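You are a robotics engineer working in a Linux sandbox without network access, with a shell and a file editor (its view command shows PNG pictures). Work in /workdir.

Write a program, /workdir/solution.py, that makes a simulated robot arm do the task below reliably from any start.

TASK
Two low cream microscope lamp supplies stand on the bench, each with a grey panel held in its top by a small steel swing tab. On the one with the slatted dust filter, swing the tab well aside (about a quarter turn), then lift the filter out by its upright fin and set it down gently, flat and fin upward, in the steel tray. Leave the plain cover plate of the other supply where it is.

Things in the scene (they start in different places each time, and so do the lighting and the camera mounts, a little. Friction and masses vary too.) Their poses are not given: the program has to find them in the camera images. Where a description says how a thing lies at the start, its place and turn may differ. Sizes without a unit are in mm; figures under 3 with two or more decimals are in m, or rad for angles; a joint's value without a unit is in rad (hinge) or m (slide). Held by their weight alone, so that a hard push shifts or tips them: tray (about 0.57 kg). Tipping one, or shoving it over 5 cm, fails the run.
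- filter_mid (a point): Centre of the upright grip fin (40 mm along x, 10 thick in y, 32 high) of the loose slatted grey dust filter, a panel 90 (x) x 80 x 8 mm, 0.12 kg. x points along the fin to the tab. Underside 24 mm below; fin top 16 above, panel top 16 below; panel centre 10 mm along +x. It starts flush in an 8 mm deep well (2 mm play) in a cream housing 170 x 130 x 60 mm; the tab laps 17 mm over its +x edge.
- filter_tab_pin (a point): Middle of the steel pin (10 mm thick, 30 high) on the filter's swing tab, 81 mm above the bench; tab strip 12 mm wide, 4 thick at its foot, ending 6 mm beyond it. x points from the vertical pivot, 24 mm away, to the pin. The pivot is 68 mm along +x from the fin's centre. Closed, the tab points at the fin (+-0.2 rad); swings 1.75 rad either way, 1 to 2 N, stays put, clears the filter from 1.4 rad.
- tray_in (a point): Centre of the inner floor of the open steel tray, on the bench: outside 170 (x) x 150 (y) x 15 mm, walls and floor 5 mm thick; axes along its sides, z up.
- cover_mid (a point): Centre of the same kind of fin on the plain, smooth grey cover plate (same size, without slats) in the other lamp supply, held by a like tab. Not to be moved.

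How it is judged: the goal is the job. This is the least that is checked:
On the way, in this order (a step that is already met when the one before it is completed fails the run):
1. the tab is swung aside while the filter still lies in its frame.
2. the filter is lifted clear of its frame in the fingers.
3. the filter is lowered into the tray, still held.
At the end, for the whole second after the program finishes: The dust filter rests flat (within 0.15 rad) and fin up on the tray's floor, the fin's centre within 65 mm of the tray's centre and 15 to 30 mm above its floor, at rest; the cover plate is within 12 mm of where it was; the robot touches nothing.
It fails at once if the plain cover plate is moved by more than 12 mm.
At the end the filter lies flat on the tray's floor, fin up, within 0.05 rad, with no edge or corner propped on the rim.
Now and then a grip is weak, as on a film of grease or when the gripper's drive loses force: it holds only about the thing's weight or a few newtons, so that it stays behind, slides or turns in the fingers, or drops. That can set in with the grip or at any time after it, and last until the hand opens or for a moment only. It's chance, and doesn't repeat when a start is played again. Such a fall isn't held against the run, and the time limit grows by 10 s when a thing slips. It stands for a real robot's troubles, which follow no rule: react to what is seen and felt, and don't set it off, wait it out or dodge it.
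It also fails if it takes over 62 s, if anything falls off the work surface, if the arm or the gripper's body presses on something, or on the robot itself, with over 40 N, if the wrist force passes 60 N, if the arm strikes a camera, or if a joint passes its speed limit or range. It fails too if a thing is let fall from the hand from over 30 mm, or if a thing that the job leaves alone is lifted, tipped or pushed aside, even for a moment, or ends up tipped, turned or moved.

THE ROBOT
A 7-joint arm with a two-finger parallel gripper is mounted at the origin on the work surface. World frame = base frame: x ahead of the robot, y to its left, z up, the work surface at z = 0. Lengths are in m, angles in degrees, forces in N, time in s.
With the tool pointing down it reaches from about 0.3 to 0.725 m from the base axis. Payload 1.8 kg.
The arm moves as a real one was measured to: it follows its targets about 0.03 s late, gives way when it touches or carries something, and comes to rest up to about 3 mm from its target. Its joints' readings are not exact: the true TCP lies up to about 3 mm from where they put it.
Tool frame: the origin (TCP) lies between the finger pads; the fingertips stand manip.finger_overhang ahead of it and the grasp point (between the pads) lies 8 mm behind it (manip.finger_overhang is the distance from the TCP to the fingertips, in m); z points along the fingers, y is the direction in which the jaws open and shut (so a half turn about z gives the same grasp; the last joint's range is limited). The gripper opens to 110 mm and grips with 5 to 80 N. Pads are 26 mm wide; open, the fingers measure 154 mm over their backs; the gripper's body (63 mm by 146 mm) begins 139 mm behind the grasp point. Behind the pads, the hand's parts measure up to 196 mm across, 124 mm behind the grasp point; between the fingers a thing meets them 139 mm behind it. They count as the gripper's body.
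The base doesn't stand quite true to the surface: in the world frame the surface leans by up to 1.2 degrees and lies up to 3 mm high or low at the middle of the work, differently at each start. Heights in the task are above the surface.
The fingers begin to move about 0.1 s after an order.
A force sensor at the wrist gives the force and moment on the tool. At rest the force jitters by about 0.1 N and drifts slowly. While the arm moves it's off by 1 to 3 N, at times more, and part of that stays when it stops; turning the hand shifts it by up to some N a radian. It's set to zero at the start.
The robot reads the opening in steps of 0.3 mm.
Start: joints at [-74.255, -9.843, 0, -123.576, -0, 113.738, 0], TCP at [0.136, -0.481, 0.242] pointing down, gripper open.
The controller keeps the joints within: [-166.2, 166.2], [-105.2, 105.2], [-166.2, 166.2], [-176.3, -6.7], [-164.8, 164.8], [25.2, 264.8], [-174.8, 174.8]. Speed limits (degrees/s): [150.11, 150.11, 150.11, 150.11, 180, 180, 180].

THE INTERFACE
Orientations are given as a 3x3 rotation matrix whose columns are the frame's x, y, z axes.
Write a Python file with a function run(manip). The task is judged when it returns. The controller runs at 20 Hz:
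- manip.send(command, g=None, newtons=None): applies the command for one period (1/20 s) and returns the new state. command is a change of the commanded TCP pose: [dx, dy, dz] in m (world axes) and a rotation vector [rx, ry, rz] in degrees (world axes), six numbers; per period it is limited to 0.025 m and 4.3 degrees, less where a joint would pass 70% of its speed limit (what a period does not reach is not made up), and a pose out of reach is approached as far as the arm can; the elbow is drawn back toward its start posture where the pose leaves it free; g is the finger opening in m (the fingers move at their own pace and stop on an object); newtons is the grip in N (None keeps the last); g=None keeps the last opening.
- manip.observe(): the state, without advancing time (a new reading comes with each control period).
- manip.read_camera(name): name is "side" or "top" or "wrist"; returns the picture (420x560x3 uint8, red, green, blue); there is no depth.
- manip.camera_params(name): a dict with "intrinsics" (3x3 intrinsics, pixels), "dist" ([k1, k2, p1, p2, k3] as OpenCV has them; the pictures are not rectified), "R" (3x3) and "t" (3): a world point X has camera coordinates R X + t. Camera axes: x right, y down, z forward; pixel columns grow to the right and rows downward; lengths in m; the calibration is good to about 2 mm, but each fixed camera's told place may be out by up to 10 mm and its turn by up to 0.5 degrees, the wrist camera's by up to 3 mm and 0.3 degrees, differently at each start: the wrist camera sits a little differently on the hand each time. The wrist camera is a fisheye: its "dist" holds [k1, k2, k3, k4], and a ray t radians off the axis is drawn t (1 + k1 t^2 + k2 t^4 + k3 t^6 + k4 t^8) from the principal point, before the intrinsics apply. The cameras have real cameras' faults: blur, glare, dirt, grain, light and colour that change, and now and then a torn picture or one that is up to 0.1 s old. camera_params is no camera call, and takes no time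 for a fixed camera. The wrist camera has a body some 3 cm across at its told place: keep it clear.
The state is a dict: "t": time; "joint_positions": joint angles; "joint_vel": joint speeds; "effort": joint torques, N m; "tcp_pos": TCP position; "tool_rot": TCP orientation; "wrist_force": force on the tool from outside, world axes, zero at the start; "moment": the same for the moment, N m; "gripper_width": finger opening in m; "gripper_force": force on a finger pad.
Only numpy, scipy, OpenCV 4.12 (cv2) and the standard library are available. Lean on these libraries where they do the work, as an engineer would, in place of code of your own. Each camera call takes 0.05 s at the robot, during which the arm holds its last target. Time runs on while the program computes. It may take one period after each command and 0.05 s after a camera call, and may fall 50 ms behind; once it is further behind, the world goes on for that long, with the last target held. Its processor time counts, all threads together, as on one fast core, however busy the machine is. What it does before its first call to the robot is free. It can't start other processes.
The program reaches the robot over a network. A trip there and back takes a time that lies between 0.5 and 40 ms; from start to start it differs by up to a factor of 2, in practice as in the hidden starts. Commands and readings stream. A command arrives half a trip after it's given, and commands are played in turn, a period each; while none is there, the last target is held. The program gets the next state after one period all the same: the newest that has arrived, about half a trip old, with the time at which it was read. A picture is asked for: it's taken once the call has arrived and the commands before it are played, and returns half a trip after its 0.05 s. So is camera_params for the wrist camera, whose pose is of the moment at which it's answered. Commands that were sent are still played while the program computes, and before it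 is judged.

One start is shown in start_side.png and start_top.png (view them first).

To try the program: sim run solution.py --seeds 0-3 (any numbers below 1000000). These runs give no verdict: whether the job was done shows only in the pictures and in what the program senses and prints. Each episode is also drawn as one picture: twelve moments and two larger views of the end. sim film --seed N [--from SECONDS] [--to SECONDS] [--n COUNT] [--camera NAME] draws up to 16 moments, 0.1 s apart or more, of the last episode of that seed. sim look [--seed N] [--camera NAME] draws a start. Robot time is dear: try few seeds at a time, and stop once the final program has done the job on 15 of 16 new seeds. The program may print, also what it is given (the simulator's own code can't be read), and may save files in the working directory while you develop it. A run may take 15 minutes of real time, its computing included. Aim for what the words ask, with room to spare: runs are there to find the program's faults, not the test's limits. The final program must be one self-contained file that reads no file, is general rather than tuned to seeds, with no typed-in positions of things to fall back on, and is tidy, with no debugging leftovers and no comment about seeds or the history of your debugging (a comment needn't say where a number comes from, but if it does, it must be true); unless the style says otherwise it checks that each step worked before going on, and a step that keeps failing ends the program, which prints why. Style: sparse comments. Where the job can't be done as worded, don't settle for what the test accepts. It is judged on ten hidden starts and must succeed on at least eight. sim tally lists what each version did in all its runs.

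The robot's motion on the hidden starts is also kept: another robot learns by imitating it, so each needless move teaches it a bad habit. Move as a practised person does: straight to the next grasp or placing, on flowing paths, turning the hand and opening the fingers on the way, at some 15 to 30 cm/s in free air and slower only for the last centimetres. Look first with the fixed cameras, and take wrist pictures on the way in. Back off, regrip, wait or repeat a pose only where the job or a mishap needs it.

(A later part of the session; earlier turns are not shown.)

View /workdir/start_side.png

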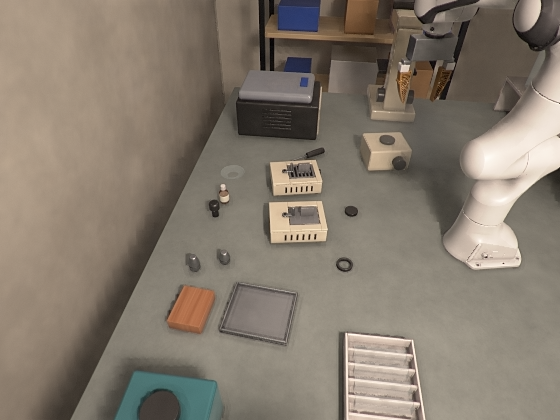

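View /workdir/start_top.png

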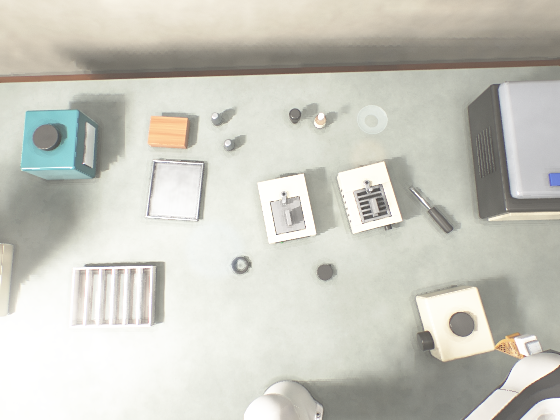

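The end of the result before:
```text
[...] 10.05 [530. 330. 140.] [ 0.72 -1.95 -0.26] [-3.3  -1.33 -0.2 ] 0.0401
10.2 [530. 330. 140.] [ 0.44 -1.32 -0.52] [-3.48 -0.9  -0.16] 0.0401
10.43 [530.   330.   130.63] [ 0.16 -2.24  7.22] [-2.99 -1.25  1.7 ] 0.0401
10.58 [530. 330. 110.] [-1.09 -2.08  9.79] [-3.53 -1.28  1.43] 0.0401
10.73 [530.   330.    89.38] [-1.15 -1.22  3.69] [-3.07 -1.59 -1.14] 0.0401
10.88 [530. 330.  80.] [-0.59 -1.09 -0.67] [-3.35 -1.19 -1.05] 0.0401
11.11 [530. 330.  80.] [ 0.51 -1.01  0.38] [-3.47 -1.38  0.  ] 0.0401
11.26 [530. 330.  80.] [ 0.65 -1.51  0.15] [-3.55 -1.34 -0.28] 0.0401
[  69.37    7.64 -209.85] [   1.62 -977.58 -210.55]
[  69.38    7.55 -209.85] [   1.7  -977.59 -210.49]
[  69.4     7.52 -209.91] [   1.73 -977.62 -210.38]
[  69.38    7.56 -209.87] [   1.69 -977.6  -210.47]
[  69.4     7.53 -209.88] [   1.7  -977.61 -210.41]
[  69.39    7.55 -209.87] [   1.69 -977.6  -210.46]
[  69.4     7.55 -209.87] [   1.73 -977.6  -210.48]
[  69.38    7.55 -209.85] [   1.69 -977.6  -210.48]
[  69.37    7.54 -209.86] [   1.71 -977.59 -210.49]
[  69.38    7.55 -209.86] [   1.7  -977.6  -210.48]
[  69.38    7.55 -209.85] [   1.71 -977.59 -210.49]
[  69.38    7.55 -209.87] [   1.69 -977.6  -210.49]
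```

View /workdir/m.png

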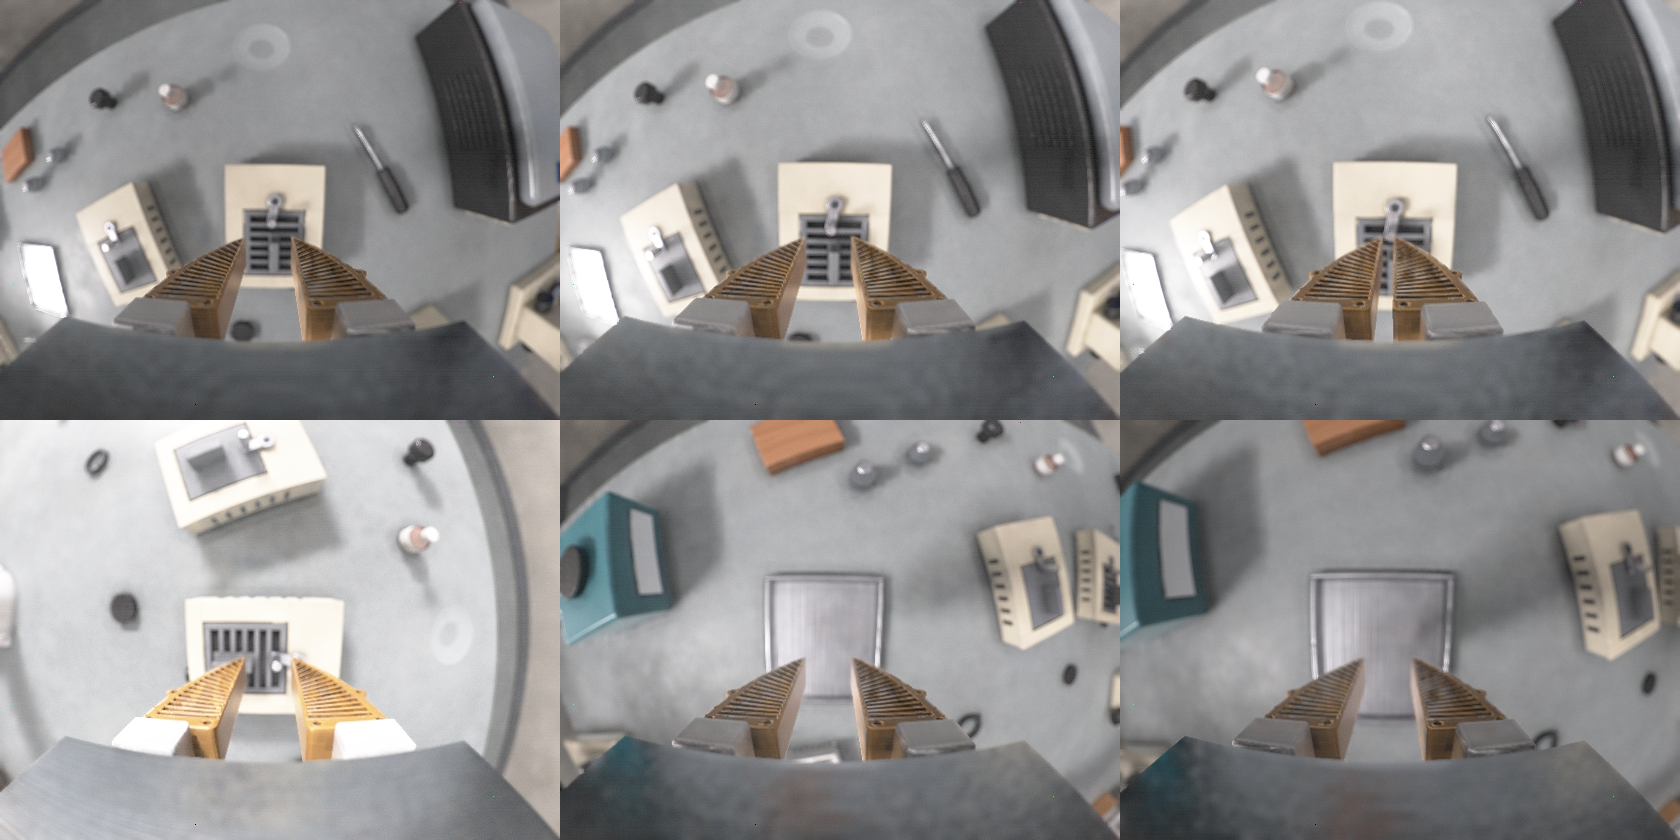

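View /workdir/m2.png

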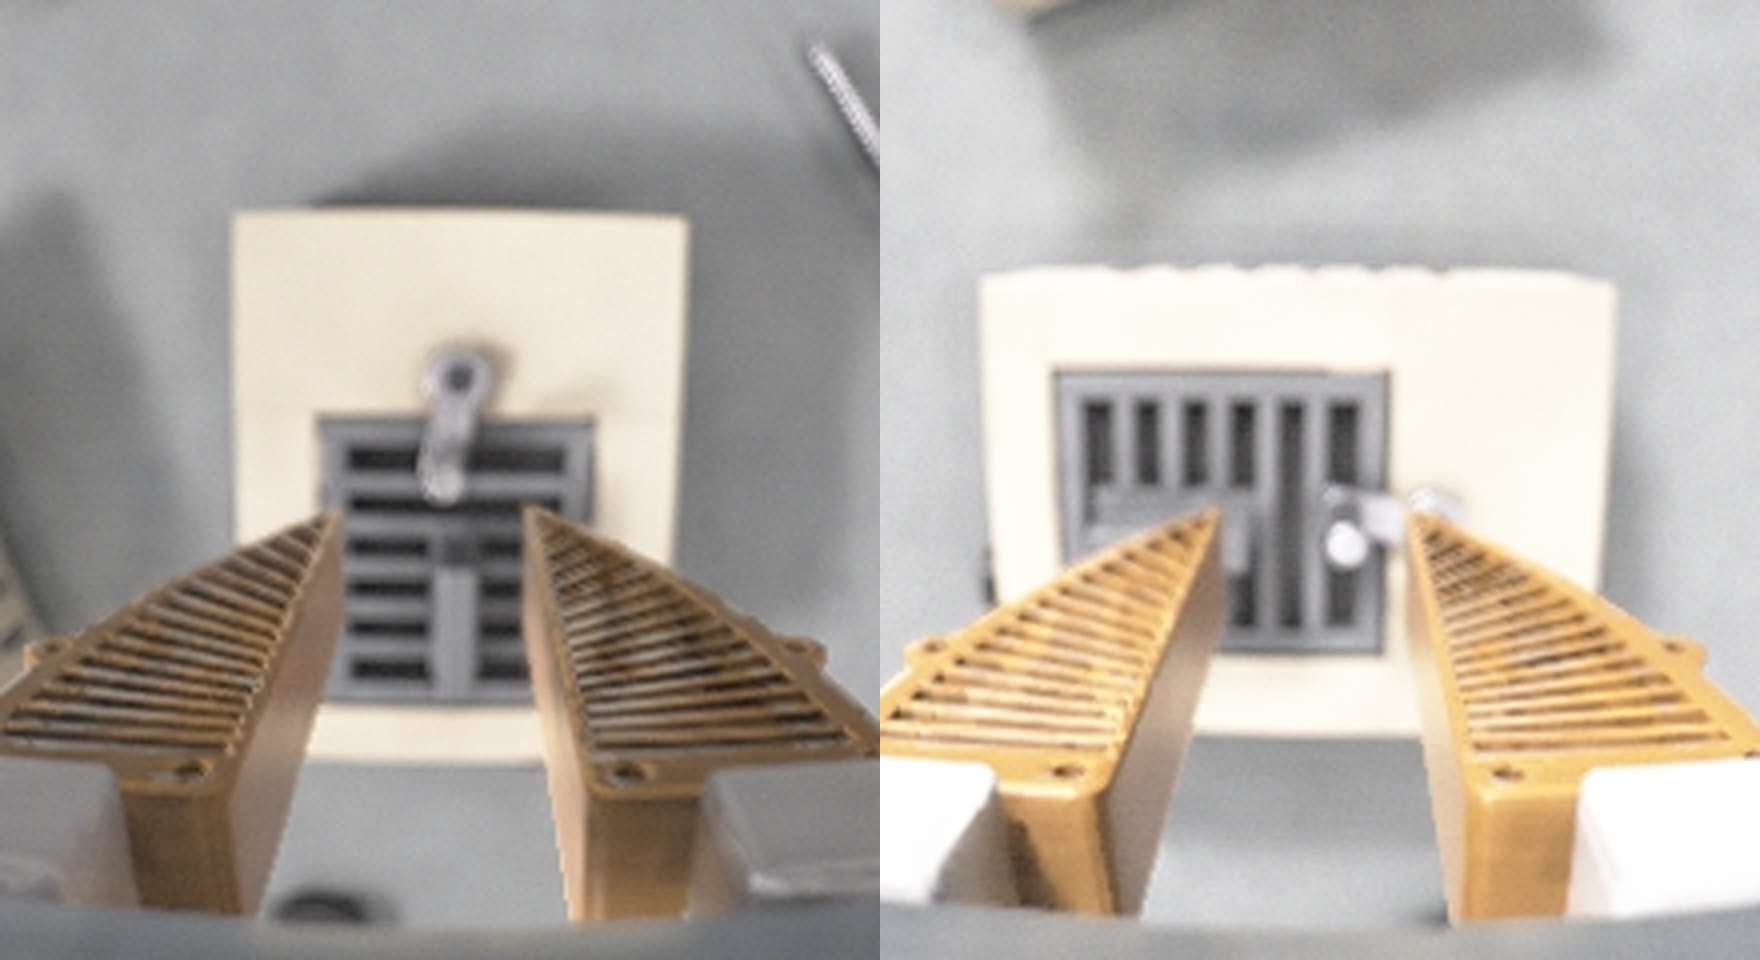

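```bash
cd /workdir; cat > v1.py <<'E'
import pickle,numpy as np,cv2
log,pics=pickle.load(open('data/p1.pkl','rb'))
def proj(P,p): return cv2.fisheye.projectPoints(P.reshape(1,-1,3),cv2.Rodrigues(p['R'])[0],p['t'],p['intrinsics'],p['dist'])[0].reshape(*P.shape[:-1],2)
def ortho(im,p,c,yaw,z,res=.00025,h=.11):
    a=np.arange(h,-h,-res);X,Y=np.meshgrid(a,a,indexing='ij');co,si=np.cos(yaw),np.sin(yaw)
    P=np.stack([c[0]+co*X-si*Y,c[1]+si*X+co*Y,X*0+z],-1)
    return cv2.remap(im[...,::-1].copy(),proj(P,p).astype('f'),None,cv2.INTER_CUBIC)
y=np.radians(-14)
cv2.imwrite('m.png',np.hstack([ortho(*pics[k][:2],(.54,-.225),y,.06) for k in (3,7)]))
O=[]
for s in range(16):
    d=pickle.load(open(f'data/s{s}.pkl','rb'));st=d['state']
    P=np.array([[x,y*st['gripper_width']/2,z] for x in(-.013,.013) for y in(-1,1) for z in (.011,-.03,-.06)])@st['tool_rot'].T+st['tcp_pos']
    uv=proj(P,d['wrist_p'])
    im=cv2.resize(d['wrist'][0][...,::-1],None,fx=3,fy=3,interpolation=cv2.INTER_CUBIC)
    for u in uv: cv2.circle(im,tuple(np.round(u*3+1).astype(int)),2,(0,255,0),-1)
    O.append(np.hstack([im[675:990,435:660],im[675:990,945:1170]]))
cv2.imwrite('m2.png',np.vstack([np.hstack(O[i:i+4]) for i in range(0,16,4)]))
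E
python3 v1.py
```

View /workdir/m.png

View /workdir/m2.png

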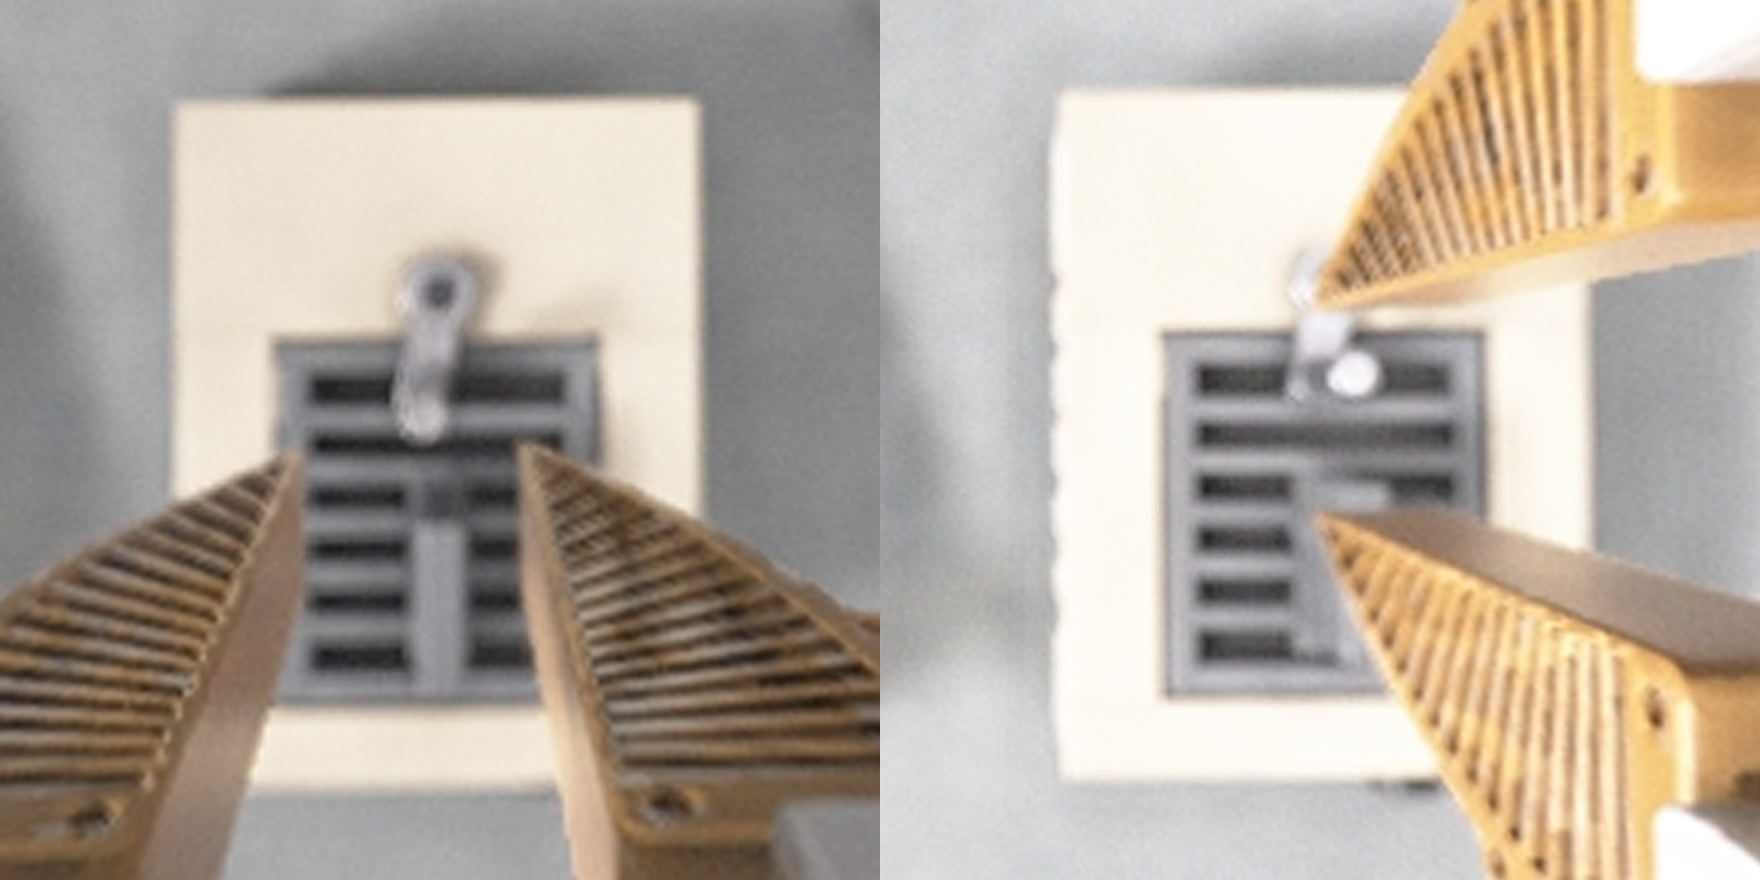

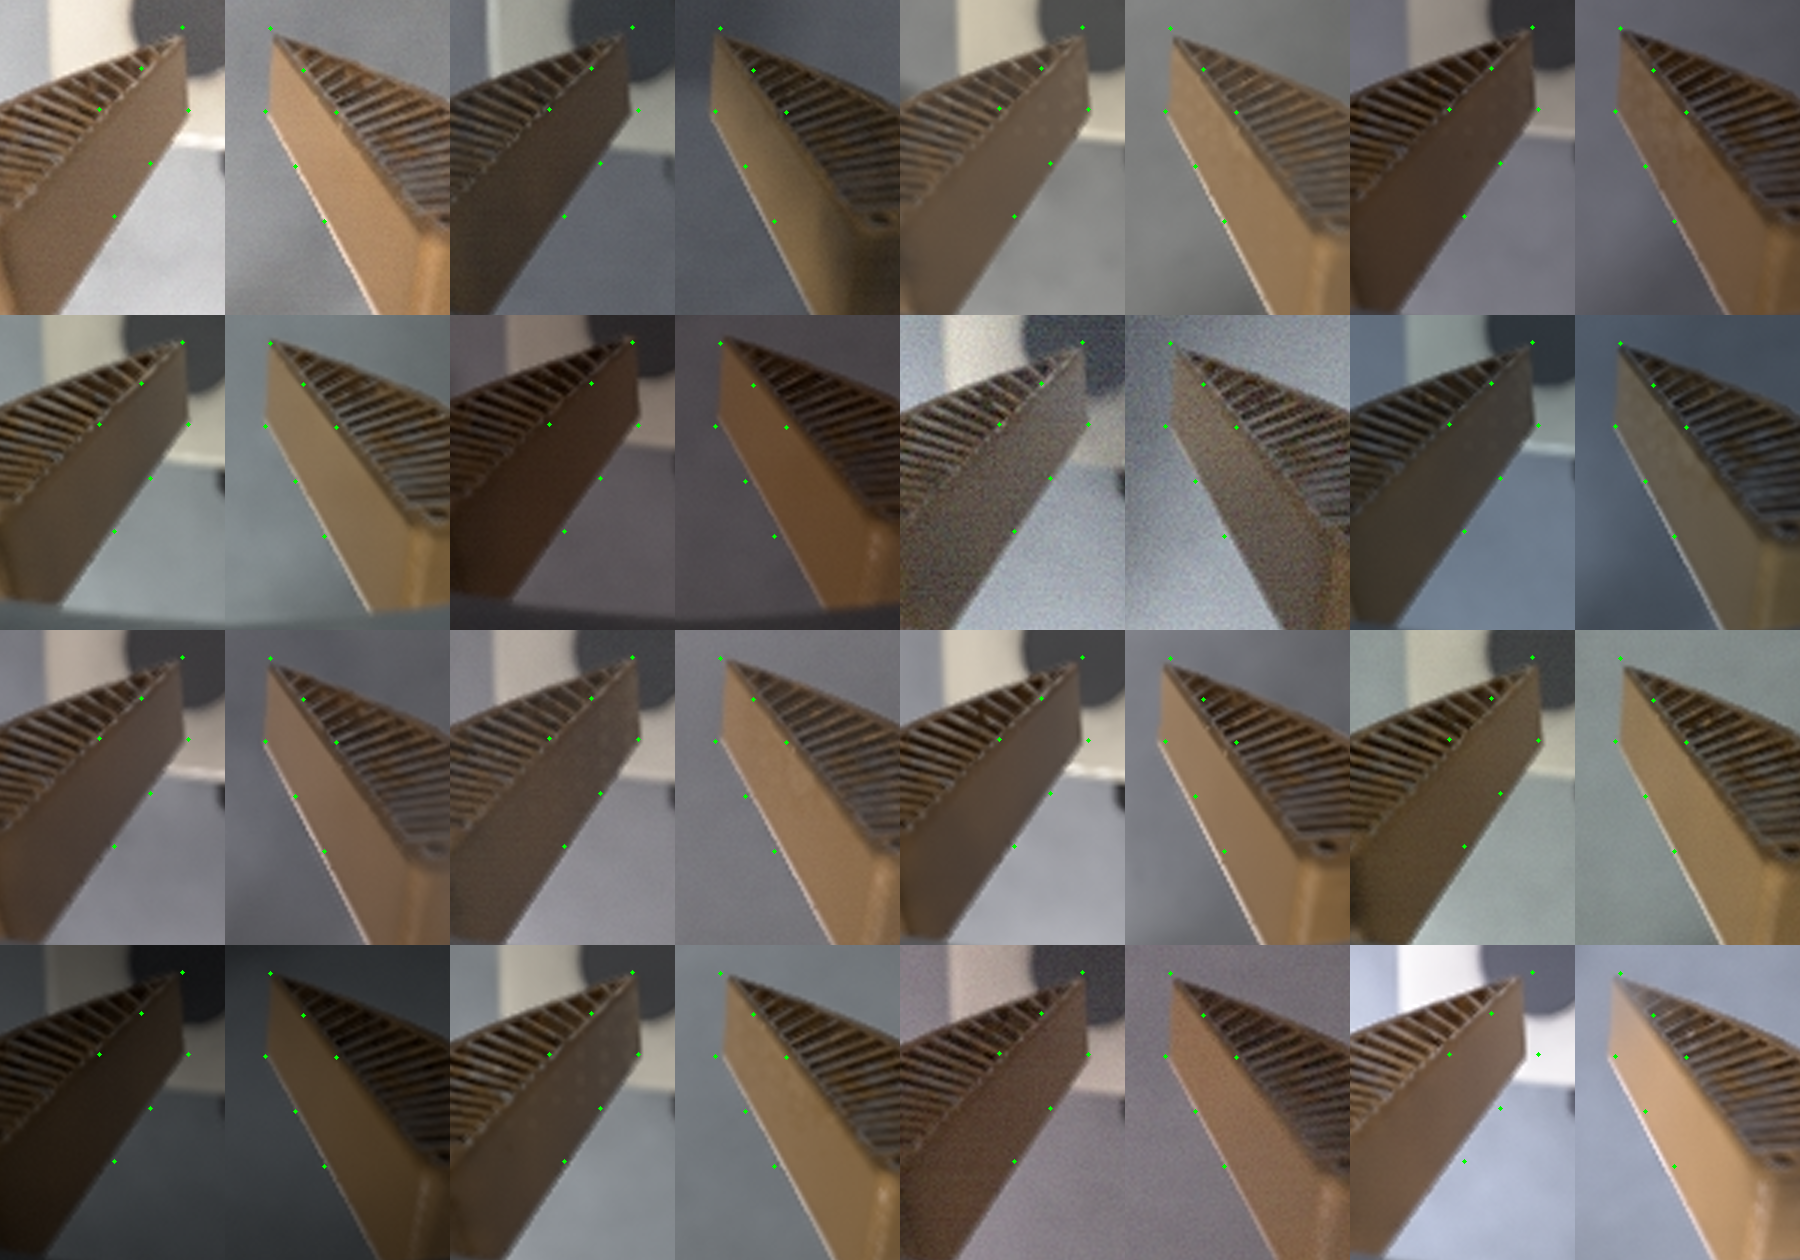

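```bash
cd /workdir; cat > vis.py <<'E'
"""Swing the tab off the slatted dust filter, lift the filter out and lay it in the steel tray."""
from collections import namedtuple

import cv2
import numpy as np
from scipy.interpolate import BSpline
from scipy.optimize import least_squares
from scipy.spatial.transform import Rotation

cv2.setNumThreads(1)

MM = 0.001
UP = np.array([0.0, 0.0, 1.0])

# Supply and filter frames: origin in the middle of the panel's top, x toward the tab.
# Tray frame: origin in the middle of the floor.
SUPPLY_TOP = 60 * MM
PANEL_THICK = 8 * MM
SLOT_PITCH = 13.2 * MM
PIVOT_X = 58 * MM
TAB_ARM = 24 * MM
PIN_TOP = 36 * MM
TRAY_FLOOR = 5 * MM
TRAY_RIM = 12 * MM


class Failure(Exception):
    pass


# ---------------------------------------------------------------- geometry

class Pose(namedtuple("Pose", "pos rot")):
    def __call__(self, points):
        return self.rot.apply(points) + self.pos

    @property
    def yaw(self):
        x = self.rot.apply([1, 0, 0])
        return np.arctan2(x[1], x[0])

    @property
    def normal(self):
        return self.rot.apply(UP)

    @property
    def tilt(self):
        return np.arccos(np.clip(self.normal[2], -1, 1))


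def turn(yaw):
    return Rotation.from_rotvec(yaw * UP)


def wrap(angle, period=2 * np.pi):
    return (angle + period / 2) % period - period / 2


def edge(a, b, normal, step=4):
    """Rows of [point, normal] along a segment given in mm; the normal faces the brighter side."""
    n = max(1, round(np.linalg.norm(np.subtract(b, a)) / step))
    points = np.linspace(a, b, 2 * n + 1)[1::2] * MM
    return np.hstack([points, np.tile(normal, (n, 1))])


def rectangle(x, length, width, outward):
    x0, x1, y = x - length / 2, x + length / 2, width / 2
    return np.vstack([edge((x1, -y, 0), (x1, y, 0), (outward, 0, 0)),
                      edge((x0, -y, 0), (x0, y, 0), (-outward, 0, 0)),
                      edge((x0, y, 0), (x1, y, 0), (0, outward, 0)),
                      edge((x0, -y, 0), (x1, -y, 0), (0, -outward, 0))])


Model = namedtuple("Model", "points normals signed")


def model(parts, signed=True):
    rows = np.vstack(parts)
    return Model(rows[:, :3], rows[:, 3:], signed)


def slot_edges():
    rows = np.vstack([rectangle((k - 2.5) * SLOT_PITCH / MM, 7, 62, 1) for k in range(6)])
    return rows[np.abs(rows[:, 1]) > 10 * MM]


SUPPLY = model([rectangle(20, 170, 130, -1), rectangle(0, 92, 82, 1)])
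FILTER = model([slot_edges(), rectangle(0, 90, 80, 1)])
TRAY = model([rectangle(0, 165, 145, 1)], signed=False)


# ---------------------------------------------------------------- vision

class View:
    """A picture with the lens and the pose of the camera that took it."""

    def __init__(self, picture, params, camera=None):
        self.grey = cv2.GaussianBlur(picture.astype(np.float32) @ np.float32([0.55, 0.4, 0.05]), (0, 0), 0.6)
        self.free = np.ones_like(self.grey)
        self.K, self.dist = np.array(params["intrinsics"]), np.array(params["dist"])
        self.lens = cv2.fisheye if len(self.dist) == 4 else cv2
        self.camera = camera or camera_pose(params)

    def project(self, points):
        local = self.camera.rot.apply(points.reshape(-1, 3) - self.camera.pos, inverse=True)
        pixels = self.lens.projectPoints(local[None], np.zeros(3), np.zeros(3), self.K, self.dist)[0]
        return pixels.reshape(*points.shape[:-1], 2)

    def hide(self, corners):
        cv2.fillConvexPoly(self.free, cv2.convexHull(np.int32(self.project(corners).round())), 0)

    def sample(self, pixels):
        pixels = np.float32(pixels)
        return (cv2.remap(self.grey, pixels, None, cv2.INTER_LINEAR),
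                cv2.remap(self.free, pixels, None, cv2.INTER_LINEAR) > 0.99)

    def plan(self, frame, half, cell):
        """The frame's xy plane seen square on, `half` cells each way; x along the columns."""
        axes = np.vstack([frame.rot.apply(cell * np.eye(3)[:2]),
                          frame([-half[0] * cell, -half[1] * cell, 0]) - self.camera.pos])
        to_ray = self.camera.rot.apply(axes, inverse=True).T
        maps = self.lens.initUndistortRectifyMap(self.K, self.dist, np.linalg.inv(to_ray), np.eye(3),
                                                 (2 * half[0] + 1, 2 * half[1] + 1), cv2.CV_32FC1)
        return self.sample(np.dstack(maps))


def camera_pose(params):
    rot = Rotation.from_matrix(params["R"]).inv()
    return Pose(-rot.apply(np.array(params["t"])), rot)


class Search:
    """How well a model's edges match at each place and turn in the xy plane of a frame."""

    def __init__(self, view, shape, frame, span, cell, turns):
        self.frame, self.cell, self.turns = frame, cell, turns
        self.half = np.ceil(np.divide(span, cell)).astype(int)
        r = int(np.linalg.norm(shape.points, axis=1).max() / cell) + 2
        grey, free = view.plan(frame, self.half + r, cell)
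        slope = cv2.Sobel(grey, -1, 1, 0) + 1j * cv2.Sobel(grey, -1, 0, 1)
        slope *= cv2.erode(np.uint8(free), None)
        size = np.abs(slope) + 1e-6
        power = 1 if shape.signed else 2
        floor = 8 + 2 * np.median(size[free]) if free.any() else 1
        field = (slope / size) ** power * size / (size + floor)
        field = cv2.GaussianBlur(np.float32(np.dstack([field.real, field.imag])), (0, 0), 0.7)
        scores = []
        for angle in turns:
            spin = np.exp(1j * angle)
            at = shape.points[:, :2] @ [1, 1j] * spin / cell + r * (1 + 1j)
            way = (shape.normals[:, :2] @ [1, 1j] * spin) ** power / len(at)
            template = np.zeros((2 * r + 1, 2 * r + 1, 2), np.float32)
            np.add.at(template, (np.int32(at.imag.round()), np.int32(at.real.round())), np.c_[way.real, way.imag])
            scores.append(cv2.matchTemplate(field, template, cv2.TM_CCORR))
        self.scores = np.array(scores)
        self.map = self.scores.max(axis=0)

    def best(self, mask=None):
        _, score, _, (col, row) = cv2.minMaxLoc(self.map, mask)
        angle = self.turns[self.scores[:, row, col].argmax()]
        return score, Pose(self.frame(np.r_[([col, row] - self.half) * self.cell, 0]), self.frame.rot * turn(angle))


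def find_edges(view, shape, pose, reach):
    """For each model point, the likeliest edge within `reach` pixels along its normal."""
    at = view.project(pose(shape.points))
    along = view.project(pose(shape.points + MM * np.cross(shape.normals, UP))) - at
    across = view.project(pose(shape.points + MM * shape.normals)) - at
    return at, along, across
E
python3 - <<'E'
import re
s=open('/workdir/vis.py').read()
s=s[:s.index('def find_edges')]
s=s.replace('''"""Rows of [point, normal] along a segment given in mm; the normal faces the brighter side."""
    n = max(1, round(np.linalg.norm(np.subtract(b, a)) / step))
    points = np.linspace(a, b, 2 * n + 1)[1::2] * MM
    return np.hstack([points, np.tile(normal, (n, 1))])''','''"""Rows of [point, tangent, normal] along a segment given in mm; the normal faces the brighter side."""
    length = np.linalg.norm(np.subtract(b, a))
    n = max(1, round(length / step))
    points = np.linspace(a, b, 2 * n + 1)[1::2] * MM
    return np.hstack([points, np.tile(np.r_[np.subtract(b, a) / length, normal], (n, 1))])''')
s=s.replace('"points normals signed"','"points tangents normals signed"').replace('''    rows = np.vstack(parts)
    return Model(rows[:, :3], rows[:, 3:], signed)''','''    return Model(*np.hsplit(np.vstack(parts), 3), signed)''')
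s+='''def edge_profiles(view, shape, pose, reach):
    """Each model point's pixel, its normal there, and the picture's slope along that normal."""
    at, along, across = view.project(np.array([pose(shape.points + MM * d) for d in (0, shape.tangents, shape.normals)]))
    normal = (along - at) @ [[0, 1], [-1, 0]]
    normal *= (np.sign(np.sum(normal * (across - at), axis=1)) / np.linalg.norm(normal, axis=1))[:, None]
    offsets = np.arange(-reach - 0.5, reach + 0.6, 0.25)
    grey, free = view.sample(at[:, None] + offsets[:, None] * normal[:, None])
    slope = grey[:, 4:] - grey[:, :-4]
    return at, normal, offsets[2:-2], slope if shape.signed else np.abs(slope), free.all(axis=1)


def fit(views, shape, start, slack, reaches=(4, 2)):
    """Pull a model onto the edges; `slack` is the doubt in the start pose (3 in m, 3 in rad).

    Returns the pose and the share of the visible model points that lie on an edge."""
    slack = np.array(slack)

    def posed(x):
        return Pose(start.pos + x[:3] * slack[:3], Rotation.from_rotvec(x[3:6] * slack[3:]) * start.rot)

    def misses(x):
        points = posed(x)(shape.points)
        bloom = 0.3 * x[6] * shape.signed
        return np.concatenate([np.sum((view.project(points) - pixel) * normal, axis=1)[clear] - bloom
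                               for view, pixel, normal, clear in found])

    def residuals(x):
        miss = misses(x)
        return np.r_[np.sign(miss) * np.sqrt(np.log1p((miss / 0.6) ** 2)), x]

    x = np.zeros(7)
    for reach in reaches:
        found, visible = [], 0
        for view in views:
            at, normal, offsets, slope, free = edge_profiles(view, shape, posed(x), reach)
            peak = np.argmax(slope, axis=1)
            clear = free & (slope.max(axis=1) > 0.015 * view.grey.mean()) & (np.abs(offsets[peak]) < reach)
            found.append((view, at + offsets[peak, None] * normal, normal, clear))
            visible += free.sum()
        x = least_squares(residuals, x, ftol=1e-3, max_nfev=8).x
    return posed(x), np.sum(np.abs(misses(x)) < 0.8) / max(visible, len(shape.points) / 4)


def slat_contrast(view, pose):
    """Depth of the stripes at the slots' pitch, as a share of the panel's brightness."""
    grey, _ = view.plan(pose, (39, 30), MM)
    profile = grey.mean(axis=0)
    wave = np.exp(2j * np.pi * np.arange(len(profile)) * MM / SLOT_PITCH)
    return abs(np.mean((profile / (profile.mean() + 1) - 1) * wave))


def find_on_bench(views, shape, height, turns, count):
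    """The best places on which the fixed cameras agree: (score, pose) as each of them sees it."""
    cell = 4 * MM
    frame = Pose(np.array([0.52, 0.0, height]), turn(0))
    searches = [Search(view, shape, frame, (0.2, 0.45), cell, turns) for view in views]
    votes = sum(cv2.dilate(search.map, np.ones((7, 7))) for search in searches)
    places = []
    for _ in range(count):
        spot = cv2.minMaxLoc(votes)[3]
        near = cv2.circle(np.zeros(votes.shape, np.uint8), spot, 5, 1, -1)
        places.append([search.best(near) for search in searches])
        cv2.circle(votes, spot, int(0.12 / cell), 0, -1)
    return places


def finger_edges(width, overhang):
    y, z = width / 2 / MM, overhang / MM
    return model([part for s in (-1, 1) for part in (
        edge((-11, s * y, z), (9, s * y, z), (0, -s, 0), 1),
        edge((-13, s * y, z - 3), (-13, s * y, z - 45), (0, -s, 0), 2))], signed=False)


'''
open('/workdir/vis.py','w').write(s)
E
cat > t1.py <<'E'
from vis import *
import pickle,time
np.set_printoptions(precision=1,suppress=True,linewidth=170)
C=[]
for s in range(16):
    d=pickle.load(open(f'data/s{s}.pkl','rb'))
    t=time.process_time()
    V=[View(d[c][0],d[c+'_p']) for c in('top','side')]
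    S=find_on_bench(V,SUPPLY,.06,np.radians(np.arange(-180,180,6)),3)
    T=find_on_bench(V,TRAY,.012,np.radians(np.arange(-90,90,5)),2)
    print(s,'time %.2f'%(time.process_time()-t))
    for n,pl in zip('SSxTx',S+T):
        print('  ',n,*['%.2f %s %4.0f slat %.3f |'%(sc,p.pos[:2]*1e3,np.degrees(p.yaw),slat_contrast(v,p)) for v,(sc,p) in zip(V,pl)])
    st=d['state'];tcp=Pose(st['tcp_pos'],Rotation.from_matrix(st['tool_rot']));t=time.process_time()
    p,q=fit([View(d['wrist'][0],d['wrist_p'])],finger_edges(st['gripper_width'],.011),tcp,[.002]*3+[.003]*3,(6,3,2))
    c=tcp.rot.apply(p.pos-tcp.pos,inverse=True)*1e3;C.append(c);print('   fingers',c,'%.2f %.3f'%(q,time.process_time()-t))
print(np.mean(C,0),np.std(C,0))
E
python3 t1.py
```

```text
0 time 1.19
   S 0.78 [ 528. -216.]  -12 slat 0.146 | 0.77 [ 520. -204.]  -12 slat 0.066 |
   S 0.75 [552.  16.]    6 slat 0.002 | 0.75 [540.  24.]    6 slat 0.003 |
   x 0.49 [332. 448.] -180 slat 0.004 | 0.35 [348. 440.] -180 slat 0.017 |
   T 0.56 [548. 336.]  -15 slat 0.003 | 0.59 [528. 352.]  -15 slat 0.004 |
   x 0.62 [ 564. -232.]  -15 slat 0.087 | 0.38 [ 564. -228.]   80 slat 0.013 |
   fingers [-1.7  0.6 -1.1] 0.98 0.025
1 time 1.18
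   S 0.82 [500.   8.]   12 slat 0.185 | 0.79 [508.  -4.]   12 slat 0.135 |
   S 0.77 [ 520. -244.]    0 slat 0.007 | 0.77 [ 524. -256.]    0 slat 0.004 |
   x 0.47 [320. 428.] -180 slat 0.010 | 0.33 [328. 424.] -180 slat 0.007 |
   T 0.66 [628. 248.]    0 slat 0.002 | 0.69 [632. 244.]    0 slat 0.000 |
   x 0.59 [ 544. -252.]    0 slat 0.023 | 0.40 [ 548. -244.]    0 slat 0.006 |
   fingers [-1.1 -2.  -0.9] 0.99 0.026
2 time 1.16
   S 0.81 [512. 240.]  -12 slat 0.152 | 0.77 [516. 248.]  -12 slat 0.110 |
   S 0.75 [540.  16.]  -12 slat 0.002 | 0.76 [540.  28.]  -12 slat 0.005 |
   x 0.46 [332. 448.] -180 slat 0.005 | 0.41 [340. 444.] -180 slat 0.003 |
   T 0.61 [548. 240.]  -10 slat 0.100 | 0.51 [548. 232.]  -10 slat 0.043 |
   x 0.51 [320. 444.]    0 slat 0.003 | 0.50 [320. 428.]    0 slat 0.000 |
   fingers [-2.   0.6 -0.2] 0.94 0.027
3 time 1.16
   S 0.77 [488.  -8.]    0 slat 0.166 | 0.69 [488.   0.]    0 slat 0.090 |
   S 0.75 [ 540. -256.]  -12 slat 0.003 | 0.63 [ 540. -252.]  -12 slat 0.002 |
   x 0.44 [324. 436.] -180 slat 0.003 | 0.31 [324. 444.] -180 slat 0.001 |
   T 0.54 [532. 244.]    0 slat 0.000 | 0.57 [540. 260.]    0 slat 0.001 |
   x 0.61 [ 576. -272.]  -10 slat 0.021 | 0.39 [ 572. -256.]    0 slat 0.005 |
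   fingers [ 1.1  0.3 -2.1] 0.80 0.040
4 time 1.17
   S 0.83 [552. 244.]  -12 slat 0.141 | 0.73 [556. 248.]  -12 slat 0.124 |
   S 0.76 [524.   0.]  -12 slat 0.004 | 0.64 [532.   4.]   -6 slat 0.002 |
   x 0.45 [320. 412.] -180 slat 0.004 | 0.33 [328. 436.] -180 slat 0.003 |
   T 0.52 [ 500. -340.]    0 slat 0.001 | 0.55 [ 508. -328.]    0 slat 0.001 |
   x 0.56 [588. 244.]  -10 slat 0.091 | 0.45 [592. 236.]  -10 slat 0.052 |
   fingers [1.8 0.6 0.1] 0.70 0.031
5 time 1.15
   S 0.82 [ 480. -216.]   -6 slat 0.134 | 0.70 [ 484. -208.]   -6 slat 0.066 |
   S 0.75 [548. 256.]  -12 slat 0.004 | 0.67 [544. 256.]  -12 slat 0.005 |
   x 0.51 [324. 412.] -180 slat 0.004 | 0.26 [328. 432.] -180 slat 0.005 |
   T 0.65 [572. -36.]  -10 slat 0.000 | 0.55 [564. -24.]   -5 slat 0.001 |
   x 0.56 [584. 260.]  -15 slat 0.023 | 0.49 [588. 240.]  -15 slat 0.013 |
   fingers [2.2 0.7 0.6] 1.00 0.027
6 time 1.16
   S 0.74 [520. 236.]   -6 slat 0.002 | 0.74 [524. 240.]   -6 slat 0.003 |
   S 0.69 [ 536. -256.]   -6 slat 0.163 | 0.63 [ 536. -252.]   -6 slat 0.076 |
   x 0.42 [320. 440.] -180 slat 0.003 | 0.34 [324. 440.]   90 slat 0.004 |
   T 0.53 [560.   8.]   10 slat 0.001 | 0.59 [552.  16.]   10 slat 0.001 |
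   x 0.59 [552. 240.]   -5 slat 0.022 | 0.48 [560. 228.]   -5 slat 0.018 |
   fingers [ 1.2  1.2 -2.9] 0.85 0.031
7 time 1.18
   S 0.79 [ 544. -240.]   -6 slat 0.146 | 0.72 [ 548. -232.]   -6 slat 0.053 |
   S 0.76 [504.   8.]   12 slat 0.002 | 0.69 [508.  16.]   12 slat 0.001 |
   x 0.44 [320. 408.] -180 slat 0.003 | 0.36 [320. 436.]    0 slat 0.001 |
   T 0.59 [492. 344.]   -5 slat 0.003 | 0.57 [500. 356.]   -5 slat 0.002 |
   x 0.57 [540.  16.]   10 slat 0.029 | 0.46 [532.  12.]   10 slat 0.012 |
   fingers [-0.4 -0.7 -0.9] 0.95 0.024
8 time 1.16
   S 0.79 [508. 252.]    6 slat 0.173 | 0.74 [504. 248.]    6 slat 0.091 |
   S 0.69 [ 488. -244.]   -6 slat 0.005 | 0.63 [ 484. -252.]   -6 slat 0.001 |
   x 0.47 [324. 440.] -180 slat 0.003 | 0.42 [324. 428.] -180 slat 0.004 |
   T 0.60 [544. 264.]   10 slat 0.109 | 0.53 [528. 244.]   10 slat 0.053 |
   x 0.61 [ 524. -256.]   -5 slat 0.020 | 0.45 [ 508. -260.]    0 slat 0.001 |
   fingers [-0.6 -0.9 -0.8] 0.99 0.026
9 time 1.18
   S 0.69 [ 492. -240.]    6 slat 0.146 | 0.73 [ 488. -216.]   12 slat 0.054 |
   S 0.65 [548.  16.]   12 slat 0.002 | 0.76 [540.  40.]   12 slat 0.003 |
   x 0.48 [336. 448.] -180 slat 0.003 | 0.34 [336. 452.] -180 slat 0.007 |
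   T 0.59 [672. 260.]  -15 slat 0.000 | 0.60 [664. 272.]  -10 slat 0.001 |
   x 0.49 [ 516. -244.]   10 slat 0.107 | 0.55 [ 516. -276.]   10 slat 0.054 |
   fingers [ 0.2  1.3 -1.2] 0.99 0.028
10 time 1.16
   S 0.78 [ 512. -216.]  -12 slat 0.151 | 0.67 [ 516. -200.]   -6 slat 0.045 |
   S 0.71 [520. -16.]    6 slat 0.003 | 0.72 [520.  -4.]   12 slat 0.004 |
   x 0.50 [324. 448.] -180 slat 0.002 | 0.34 [324. 444.] -180 slat 0.000 |
   T 0.60 [660. 188.]   -5 slat 0.003 | 0.52 [652. 208.]   -5 slat 0.000 |
   x 0.54 [556.  -8.]   10 slat 0.023 | 0.43 [552. -12.]  -80 slat 0.012 |
   fingers [-1.5 -2.   1.1] 0.95 0.025
11 time 1.15
   S 0.60 [480. 244.]  -12 slat 0.065 | 0.71 [500. 244.]  -12 slat 0.069 |
   S 0.64 [ 548. -228.]  -12 slat 0.002 | 0.64 [ 568. -232.]  -12 slat 0.002 |
   x 0.36 [336. 440.] -180 slat 0.003 | 0.39 [340. 440.] -180 slat 0.005 |
   T 0.63 [548.  12.]    0 slat 0.001 | 0.53 [568.   8.]    0 slat 0.001 |
   x 0.46 [ 584. -244.]  -10 slat 0.011 | 0.37 [ 604. -236.]    0 slat 0.001 |
   fingers [-1.2  1.5  0.4] 0.98 0.025
12 time 1.15
   S 0.80 [508.   0.]  -12 slat 0.004 | 0.74 [512.  -4.]  -12 slat 0.003 |
   S 0.76 [ 552. -212.]  -12 slat 0.147 | 0.65 [ 560. -224.]   -6 slat 0.054 |
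   x 0.46 [324. 448.] -180 slat 0.004 | 0.30 [332. 440.] -180 slat 0.010 |
   T 0.67 [424. 240.]    0 slat 0.002 | 0.66 [412. 240.]    0 slat 0.002 |
   x 0.51 [544.  -8.]  -10 slat 0.028 | 0.46 [524. -24.]   80 slat 0.021 |
   fingers [ 1.  -0.4 -2.3] 0.98 0.024
13 time 1.17
   S 0.75 [ 564. -212.]   -6 slat 0.114 | 0.73 [ 548. -216.]   -6 slat 0.070 |
   S 0.71 [496.  28.]  -12 slat 0.005 | 0.77 [484.  20.]  -12 slat 0.003 |
   x 0.49 [332. 452.] -180 slat 0.003 | 0.30 [324. 428.] -180 slat 0.005 |
   T 0.61 [616. 236.]   10 slat 0.002 | 0.63 [596. 236.]   10 slat 0.001 |
   x 0.46 [516.  28.]  -15 slat 0.025 | 0.44 [492.   4.]   80 slat 0.017 |
   fingers [ 0.2  1.4 -0.5] 0.73 0.028
14 time 1.17
   S 0.80 [528.   8.]   12 slat 0.109 | 0.73 [536.   0.]   12 slat 0.085 |
   S 0.76 [ 516. -228.]    6 slat 0.005 | 0.70 [ 524. -240.]    6 slat 0.004 |
   x 0.44 [320. 416.] -180 slat 0.006 | 0.21 [328. 440.]   90 slat 0.001 |
   T 0.62 [544. 256.]  -15 slat 0.001 | 0.58 [552. 256.]  -15 slat 0.000 |
   x 0.57 [ 552. -236.]    5 slat 0.025 | 0.45 [ 548. -240.]    5 slat 0.003 |
   fingers [-1.1  0.5 -0.8] 0.88 0.024
15 time 1.15
   S 0.82 [536. 260.]  -12 slat 0.106 | 0.84 [532. 264.]  -12 slat 0.111 |
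   S 0.80 [ 516. -212.]   -6 slat 0.002 | 0.76 [ 512. -200.]   -6 slat 0.003 |
   x 0.54 [320. 420.] -180 slat 0.006 | 0.32 [324. 432.] -180 slat 0.009 |
   T 0.65 [440.  32.]   10 slat 0.000 | 0.59 [428.  44.]   10 slat 0.001 |
   x 0.61 [572. 264.]  -15 slat 0.080 | 0.49 [572. 248.]  -15 slat 0.056 |
   fingers [ 0.2 -2.9 -2.3] 0.98 0.026
[-0.1 -0.  -0.9] [1.2 1.3 1.1]
```

```bash
cd /workdir; python3 - <<'E'
s=open('vis.py').read()
a=s.index('def find_on_bench');b=s.index('def finger_edges')
s=s[:a]+'''def find_on_bench(views, shape, height, count, taken=()):
    """The best places on which the fixed cameras agree: (score, pose) as each of them sees it."""
    cell = 4 * MM
    frame = Pose(WORK_MIDDLE + height * UP, turn(0))
    searches = [Search(view, shape, frame, WORK_SPAN, cell, np.radians(np.arange(-48, 49, 6))) for view in views]
    votes = sum(cv2.dilate(search.map, np.ones((7, 7))) for search in searches)
    for point in taken:
        cv2.circle(votes, np.int32((point - frame.pos)[:2] / cell + searches[0].half), int(0.13 / cell), 0, -1)
    places = []
    for _ in range(count):
        spot = cv2.minMaxLoc(votes)[3]
        near = cv2.circle(np.zeros(votes.shape, np.uint8), spot, 5, 1, -1)
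        places.append([search.best(near) for search in searches])
        cv2.circle(votes, spot, int(0.13 / cell), 0, -1)
    return places


def mean_pose(place):
    poses = [pose for _, pose in place]
    return Pose(np.mean([p.pos for p in poses], axis=0), Rotation.concatenate([p.rot for p in poses]).mean())


def survey(views):
    """The filter's supply, the other supply and the tray, or None if the pictures leave doubt."""
    def score(place):
        return np.mean([s for s, _ in place])

    def measure(how, place):
        return np.mean([how(view, pose) for view, (_, pose) in zip(views, place)])

    other, supply = sorted(find_on_bench(views, SUPPLY, SUPPLY_TOP, 2), key=lambda p: measure(slat_contrast, p))
    taken = [mean_pose(place)([HOUSING_X, 0, 0]) for place in (supply, other)]
    tray = max(find_on_bench(views, TRAY, TRAY_RIM, 3, taken), key=lambda p: score(p) - 2 * measure(roughness, p))
    if (min(score(supply), score(other)) < 0.45 or score(tray) < 0.35
            or measure(slat_contrast, supply) < 2 * measure(slat_contrast, other)):
        return None
    return supply, other, tray


'''+s[b:]
s=s.replace('def find_on_bench','''def roughness(view, pose):
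    """Fine detail around a pose, as a share of the brightness there."""
    grey, _ = view.plan(pose, (14, 12), 4 * MM)
    return np.std(grey - cv2.GaussianBlur(grey, (0, 0), 3)) / (grey.mean() + 1)


def find_on_bench''',1)
s=s.replace("SUPPLY_TOP = 60 * MM\n","SUPPLY_TOP = 60 * MM\nHOUSING_X = 20 * MM\n").replace("rectangle(20, 170","rectangle(HOUSING_X / MM, 170")
s=s.replace("TRAY_RIM = 12 * MM\n","""TRAY_RIM = 12 * MM

# The part of the bench that is searched: what the arm reaches ahead of its base.
WORK_MIDDLE = np.array([0.54, 0.0, 0.0])
WORK_SPAN = (0.2, 0.45)
""")
open('vis.py','w').write(s)
E
cat > t1.py <<'E'
from vis import *
import pickle,time
np.set_printoptions(precision=1,suppress=True,linewidth=170)
for s in range(16):
    d=pickle.load(open(f'data/s{s}.pkl','rb'))
    for k in range(3):
        t=time.process_time()
        V=[View(d[c][k],d[c+'_p']) for c in('top','side')]
        r=survey(V);t=time.process_time()-t
        taken=[mean_pose(p)([.02,0,0]) for p in r[:2]]
        T=find_on_bench(V,TRAY,.012,3,taken)
        print(s,'%.2f'%t,*[mean_pose(p).pos[:2]*1e3 for p in r],['%.2f %.3f'%(np.mean([a for a,_ in p]),np.mean([roughness(v,q) for v,(_,q) in zip(V,p)])) for p in T])
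log,pics=pickle.load(open('data/p1.pkl','rb'))
for im,p,a,b,c in pics[:8]:
    t=time.process_time()
    v=View(im,p);tcp=Pose(c['tcp_pos'],Rotation.from_matrix(c['tool_rot']));w=c['gripper_width']/2
    for s in(-1,1): v.hide(tcp([[x,s*(w+y),z] for x in(-.015,.015) for y,z in((-.002,.013),(.004,.013),(-.002,-.11),(.06,-.11))]))
    sc,q=Search(v,SUPPLY,Pose(np.array([.524,-.21,.06]),turn(-.2)),(.03,.03),.002,np.radians([-6,-3,0,3,6])).best()
    q,sh=fit([v],SUPPLY,q,[.005,.005,.008,.012,.012,.05],(4,2))
    t=time.process_time()-t
    f,sf=fit([v],FILTER,q,[.002,.002,.008,.012,.012,.05],(2,2))
    print('%.2f %.2f %.3f'%(sc,sh,t),q.pos*1e3,q.rot.as_rotvec(degrees=True),'|%.2f'%sf,f.pos*1e3,f.rot.as_rotvec(degrees=True),slat_contrast(v,q))
E
python3 t1.py
```

```text
0 0.24 [ 524. -210.] [546.  20.] [538. 344.] ['0.58 0.013', '0.23 0.008', '0.23 0.084']
0 0.21 [ 524. -210.] [546.  20.] [538. 344.] ['0.58 0.013', '0.23 0.008', '0.23 0.072']
0 0.22 [ 524. -210.] [546.  20.] [538. 344.] ['0.58 0.013', '0.23 0.007', '0.22 0.084']
1 0.22 [504.   2.] [ 522. -250.] [630. 246.] ['0.67 0.012', '0.30 0.049', '0.27 0.023']
1 0.22 [504.   2.] [ 522. -250.] [630. 246.] ['0.68 0.012', '0.29 0.050', '0.25 0.022']
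1 0.22 [504.   2.] [ 522. -250.] [630. 246.] ['0.68 0.012', '0.29 0.051', '0.25 0.026']
2 0.21 [514. 244.] [540.  22.] [ 438. -240.] ['0.47 0.021', '0.29 0.049', '0.25 0.013']
2 0.21 [514. 244.] [540.  22.] [ 436. -240.] ['0.47 0.020', '0.27 0.049', '0.25 0.014']
2 0.22 [514. 244.] [540.  22.] [ 434. -240.] ['0.47 0.021', '0.28 0.049', '0.25 0.014']
3 0.23 [488.  -4.] [ 540. -254.] [536. 252.] ['0.55 0.013', '0.27 0.137', '0.25 0.008']
3 0.22 [488.  -4.] [ 540. -254.] [536. 252.] ['0.56 0.013', '0.27 0.135', '0.25 0.008']
3 0.22 [488.  -4.] [ 540. -254.] [536. 252.] ['0.56 0.013', '0.28 0.137', '0.25 0.008']
4 0.22 [554. 246.] [528.   2.] [ 504. -334.] ['0.54 0.020', '0.26 0.017', '0.24 0.034']
4 0.21 [554. 246.] [528.   2.] [ 506. -334.] ['0.53 0.023', '0.26 0.016', '0.26 0.033']
4 0.21 [554. 246.] [528.   2.] [ 498. -334.] ['0.53 0.021', '0.26 0.016', '0.24 0.024']
5 0.21 [ 482. -212.] [546. 256.] [568. -30.] ['0.62 0.013', '0.30 0.007', '0.23 0.096']
5 0.22 [ 482. -212.] [546. 256.] [568. -30.] ['0.62 0.013', '0.30 0.007', '0.23 0.091']
5 0.22 [ 482. -212.] [546. 256.] [568. -30.] ['0.62 0.013', '0.30 0.007', '0.24 0.090']
6 0.25 [ 536. -254.] [522. 238.] [558.   6.] ['0.56 0.014', '0.27 0.049', '0.25 0.011']
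6 0.22 [ 534. -254.] [522. 238.] [562.  12.] ['0.56 0.015', '0.28 0.049', '0.24 0.011']
6 0.22 [ 534. -254.] [522. 238.] [556.  12.] ['0.56 0.014', '0.27 0.048', '0.24 0.011']
7 0.22 [ 546. -236.] [506.  12.] [496. 346.] ['0.59 0.011', '0.30 0.085', '0.29 0.080']
7 0.21 [ 546. -236.] [506.  12.] [498. 346.] ['0.59 0.012', '0.30 0.085', '0.29 0.079']
7 0.21 [ 546. -236.] [506.  12.] [496. 346.] ['0.59 0.011', '0.30 0.085', '0.29 0.081']
8 0.22 [506. 250.] [ 486. -248.] [612. -56.] ['0.51 0.012', '0.24 0.010', '0.24 0.136']
8 0.22 [506. 250.] [ 486. -248.] [612. -56.] ['0.51 0.012', '0.24 0.137', '0.23 0.009']
8 0.21 [506. 250.] [ 486. -248.] [612. -56.] ['0.51 0.013', '0.24 0.013', '0.24 0.009']
9 0.22 [ 490. -228.] [544.  28.] [668. 266.] ['0.62 0.004', '0.29 0.023', '0.22 0.058']
9 0.22 [ 490. -228.] [544.  28.] [668. 266.] ['0.61 0.004', '0.29 0.024', '0.22 0.091']
9 0.22 [ 490. -228.] [544.  28.] [668. 266.] ['0.62 0.004', '0.29 0.024', '0.21 0.045']
10 0.22 [ 514. -208.] [520. -10.] [658. 196.] ['0.55 0.013', '0.27 0.057', '0.25 0.007']
10 0.22 [ 514. -208.] [520. -10.] [656. 198.] ['0.55 0.013', '0.26 0.007', '0.28 0.058']
10 0.22 [ 514. -208.] [520. -10.] [656. 198.] ['0.55 0.013', '0.25 0.008', '0.27 0.058']
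11 0.21 [490. 244.] [ 558. -230.] [558.  10.] ['0.58 0.012', '0.24 0.014', '0.23 0.043']
11 0.22 [490. 244.] [ 558. -230.] [562.  14.] ['0.59 0.011', '0.27 0.060', '0.26 0.007']
11 0.22 [490. 244.] [ 558. -230.] [560.  10.] ['0.59 0.012', '0.24 0.017', '0.24 0.044']
12 0.22 [ 556. -218.] [510.  -2.] [418. 240.] ['0.67 0.011', '0.26 0.008', '0.25 0.037']
12 0.22 [ 556. -220.] [510.  -2.] [418. 240.] ['0.67 0.012', '0.25 0.036', '0.24 0.008']
12 0.21 [ 556. -220.] [510.  -2.] [418. 240.] ['0.66 0.012', '0.26 0.008', '0.25 0.037']
13 0.22 [ 556. -214.] [490.  24.] [604. 236.] ['0.61 0.012', '0.30 0.010', '0.25 0.056']
13 0.22 [ 556. -214.] [490.  24.] [604. 236.] ['0.61 0.012', '0.29 0.010', '0.24 0.056']
13 0.22 [ 556. -214.] [490.  24.] [604. 236.] ['0.61 0.013', '0.29 0.010', '0.25 0.056']
14 0.21 [532.   4.] [ 520. -234.] [548. 258.] ['0.63 0.010', '0.30 0.058', '0.28 0.102']
14 0.21 [532.   4.] [ 520. -234.] [548. 258.] ['0.62 0.011', '0.30 0.060', '0.28 0.009']
14 0.21 [532.   4.] [ 520. -234.] [550. 258.] ['0.63 0.009', '0.29 0.059', '0.29 0.008']
15 0.21 [534. 262.] [ 514. -206.] [438.  44.] ['0.61 0.009', '0.26 0.061', '0.24 0.008']
15 0.21 [534. 262.] [ 514. -206.] [438.  44.] ['0.61 0.009', '0.26 0.069', '0.24 0.046']
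15 0.21 [534. 262.] [ 514. -206.] [438.  44.] ['0.61 0.009', '0.25 0.063', '0.24 0.026']
0.49 0.94 0.025 [ 520.7 -219.9   63. ] [  0.1   0.3 -13.7] |0.81 [ 522.3 -220.3   68.8] [ -0.2  -0.1 -13.7] 0.11319410590967843
0.49 0.92 0.021 [ 521.1 -219.4   62.7] [ -0.2   0.5 -13.9] |0.70 [ 522.5 -220.1   68.7] [ -0.4   0.3 -13.7] 0.12761037163910333
0.46 0.96 0.021 [ 521.1 -219.8   62.4] [  0.1   0.8 -13.7] |0.70 [ 522.8 -220.2   68. ] [ -0.1   0.4 -13.8] 0.11721904764334426
0.46 0.93 0.021 [ 520.9 -219.5   62.5] [  0.1   0.6 -13.7] |0.73 [ 522.9 -220.2   69. ] [  0.1   0.4 -13.6] 0.11949237654614689
0.39 0.92 0.020 [ 521.1 -219.8   62. ] [  0.1  -0.1 -13.7] |0.70 [ 522.5 -220.3   67.2] [  0.1   0.  -13.7] 0.04491251625883477
0.39 0.92 0.020 [ 521.  -219.7   62.6] [  0.    0.  -13.7] |0.75 [ 522.9 -220.3   67.6] [  0.1   0.3 -13.9] 0.045407576160581664
0.50 0.91 0.022 [ 522.2 -220.2   63.2] [ -1.    0.1 -13.7] |0.69 [ 522.8 -219.5   67.4] [ -1.    0.4 -14.3] 0.08853887096463374
0.48 0.81 0.022 [ 522.7 -220.6   63.3] [ -0.8   0.9 -13.4] |0.86 [ 522.5 -220.7   63.5] [ -0.8   1.1 -14.1] 0.08145963938559898
```

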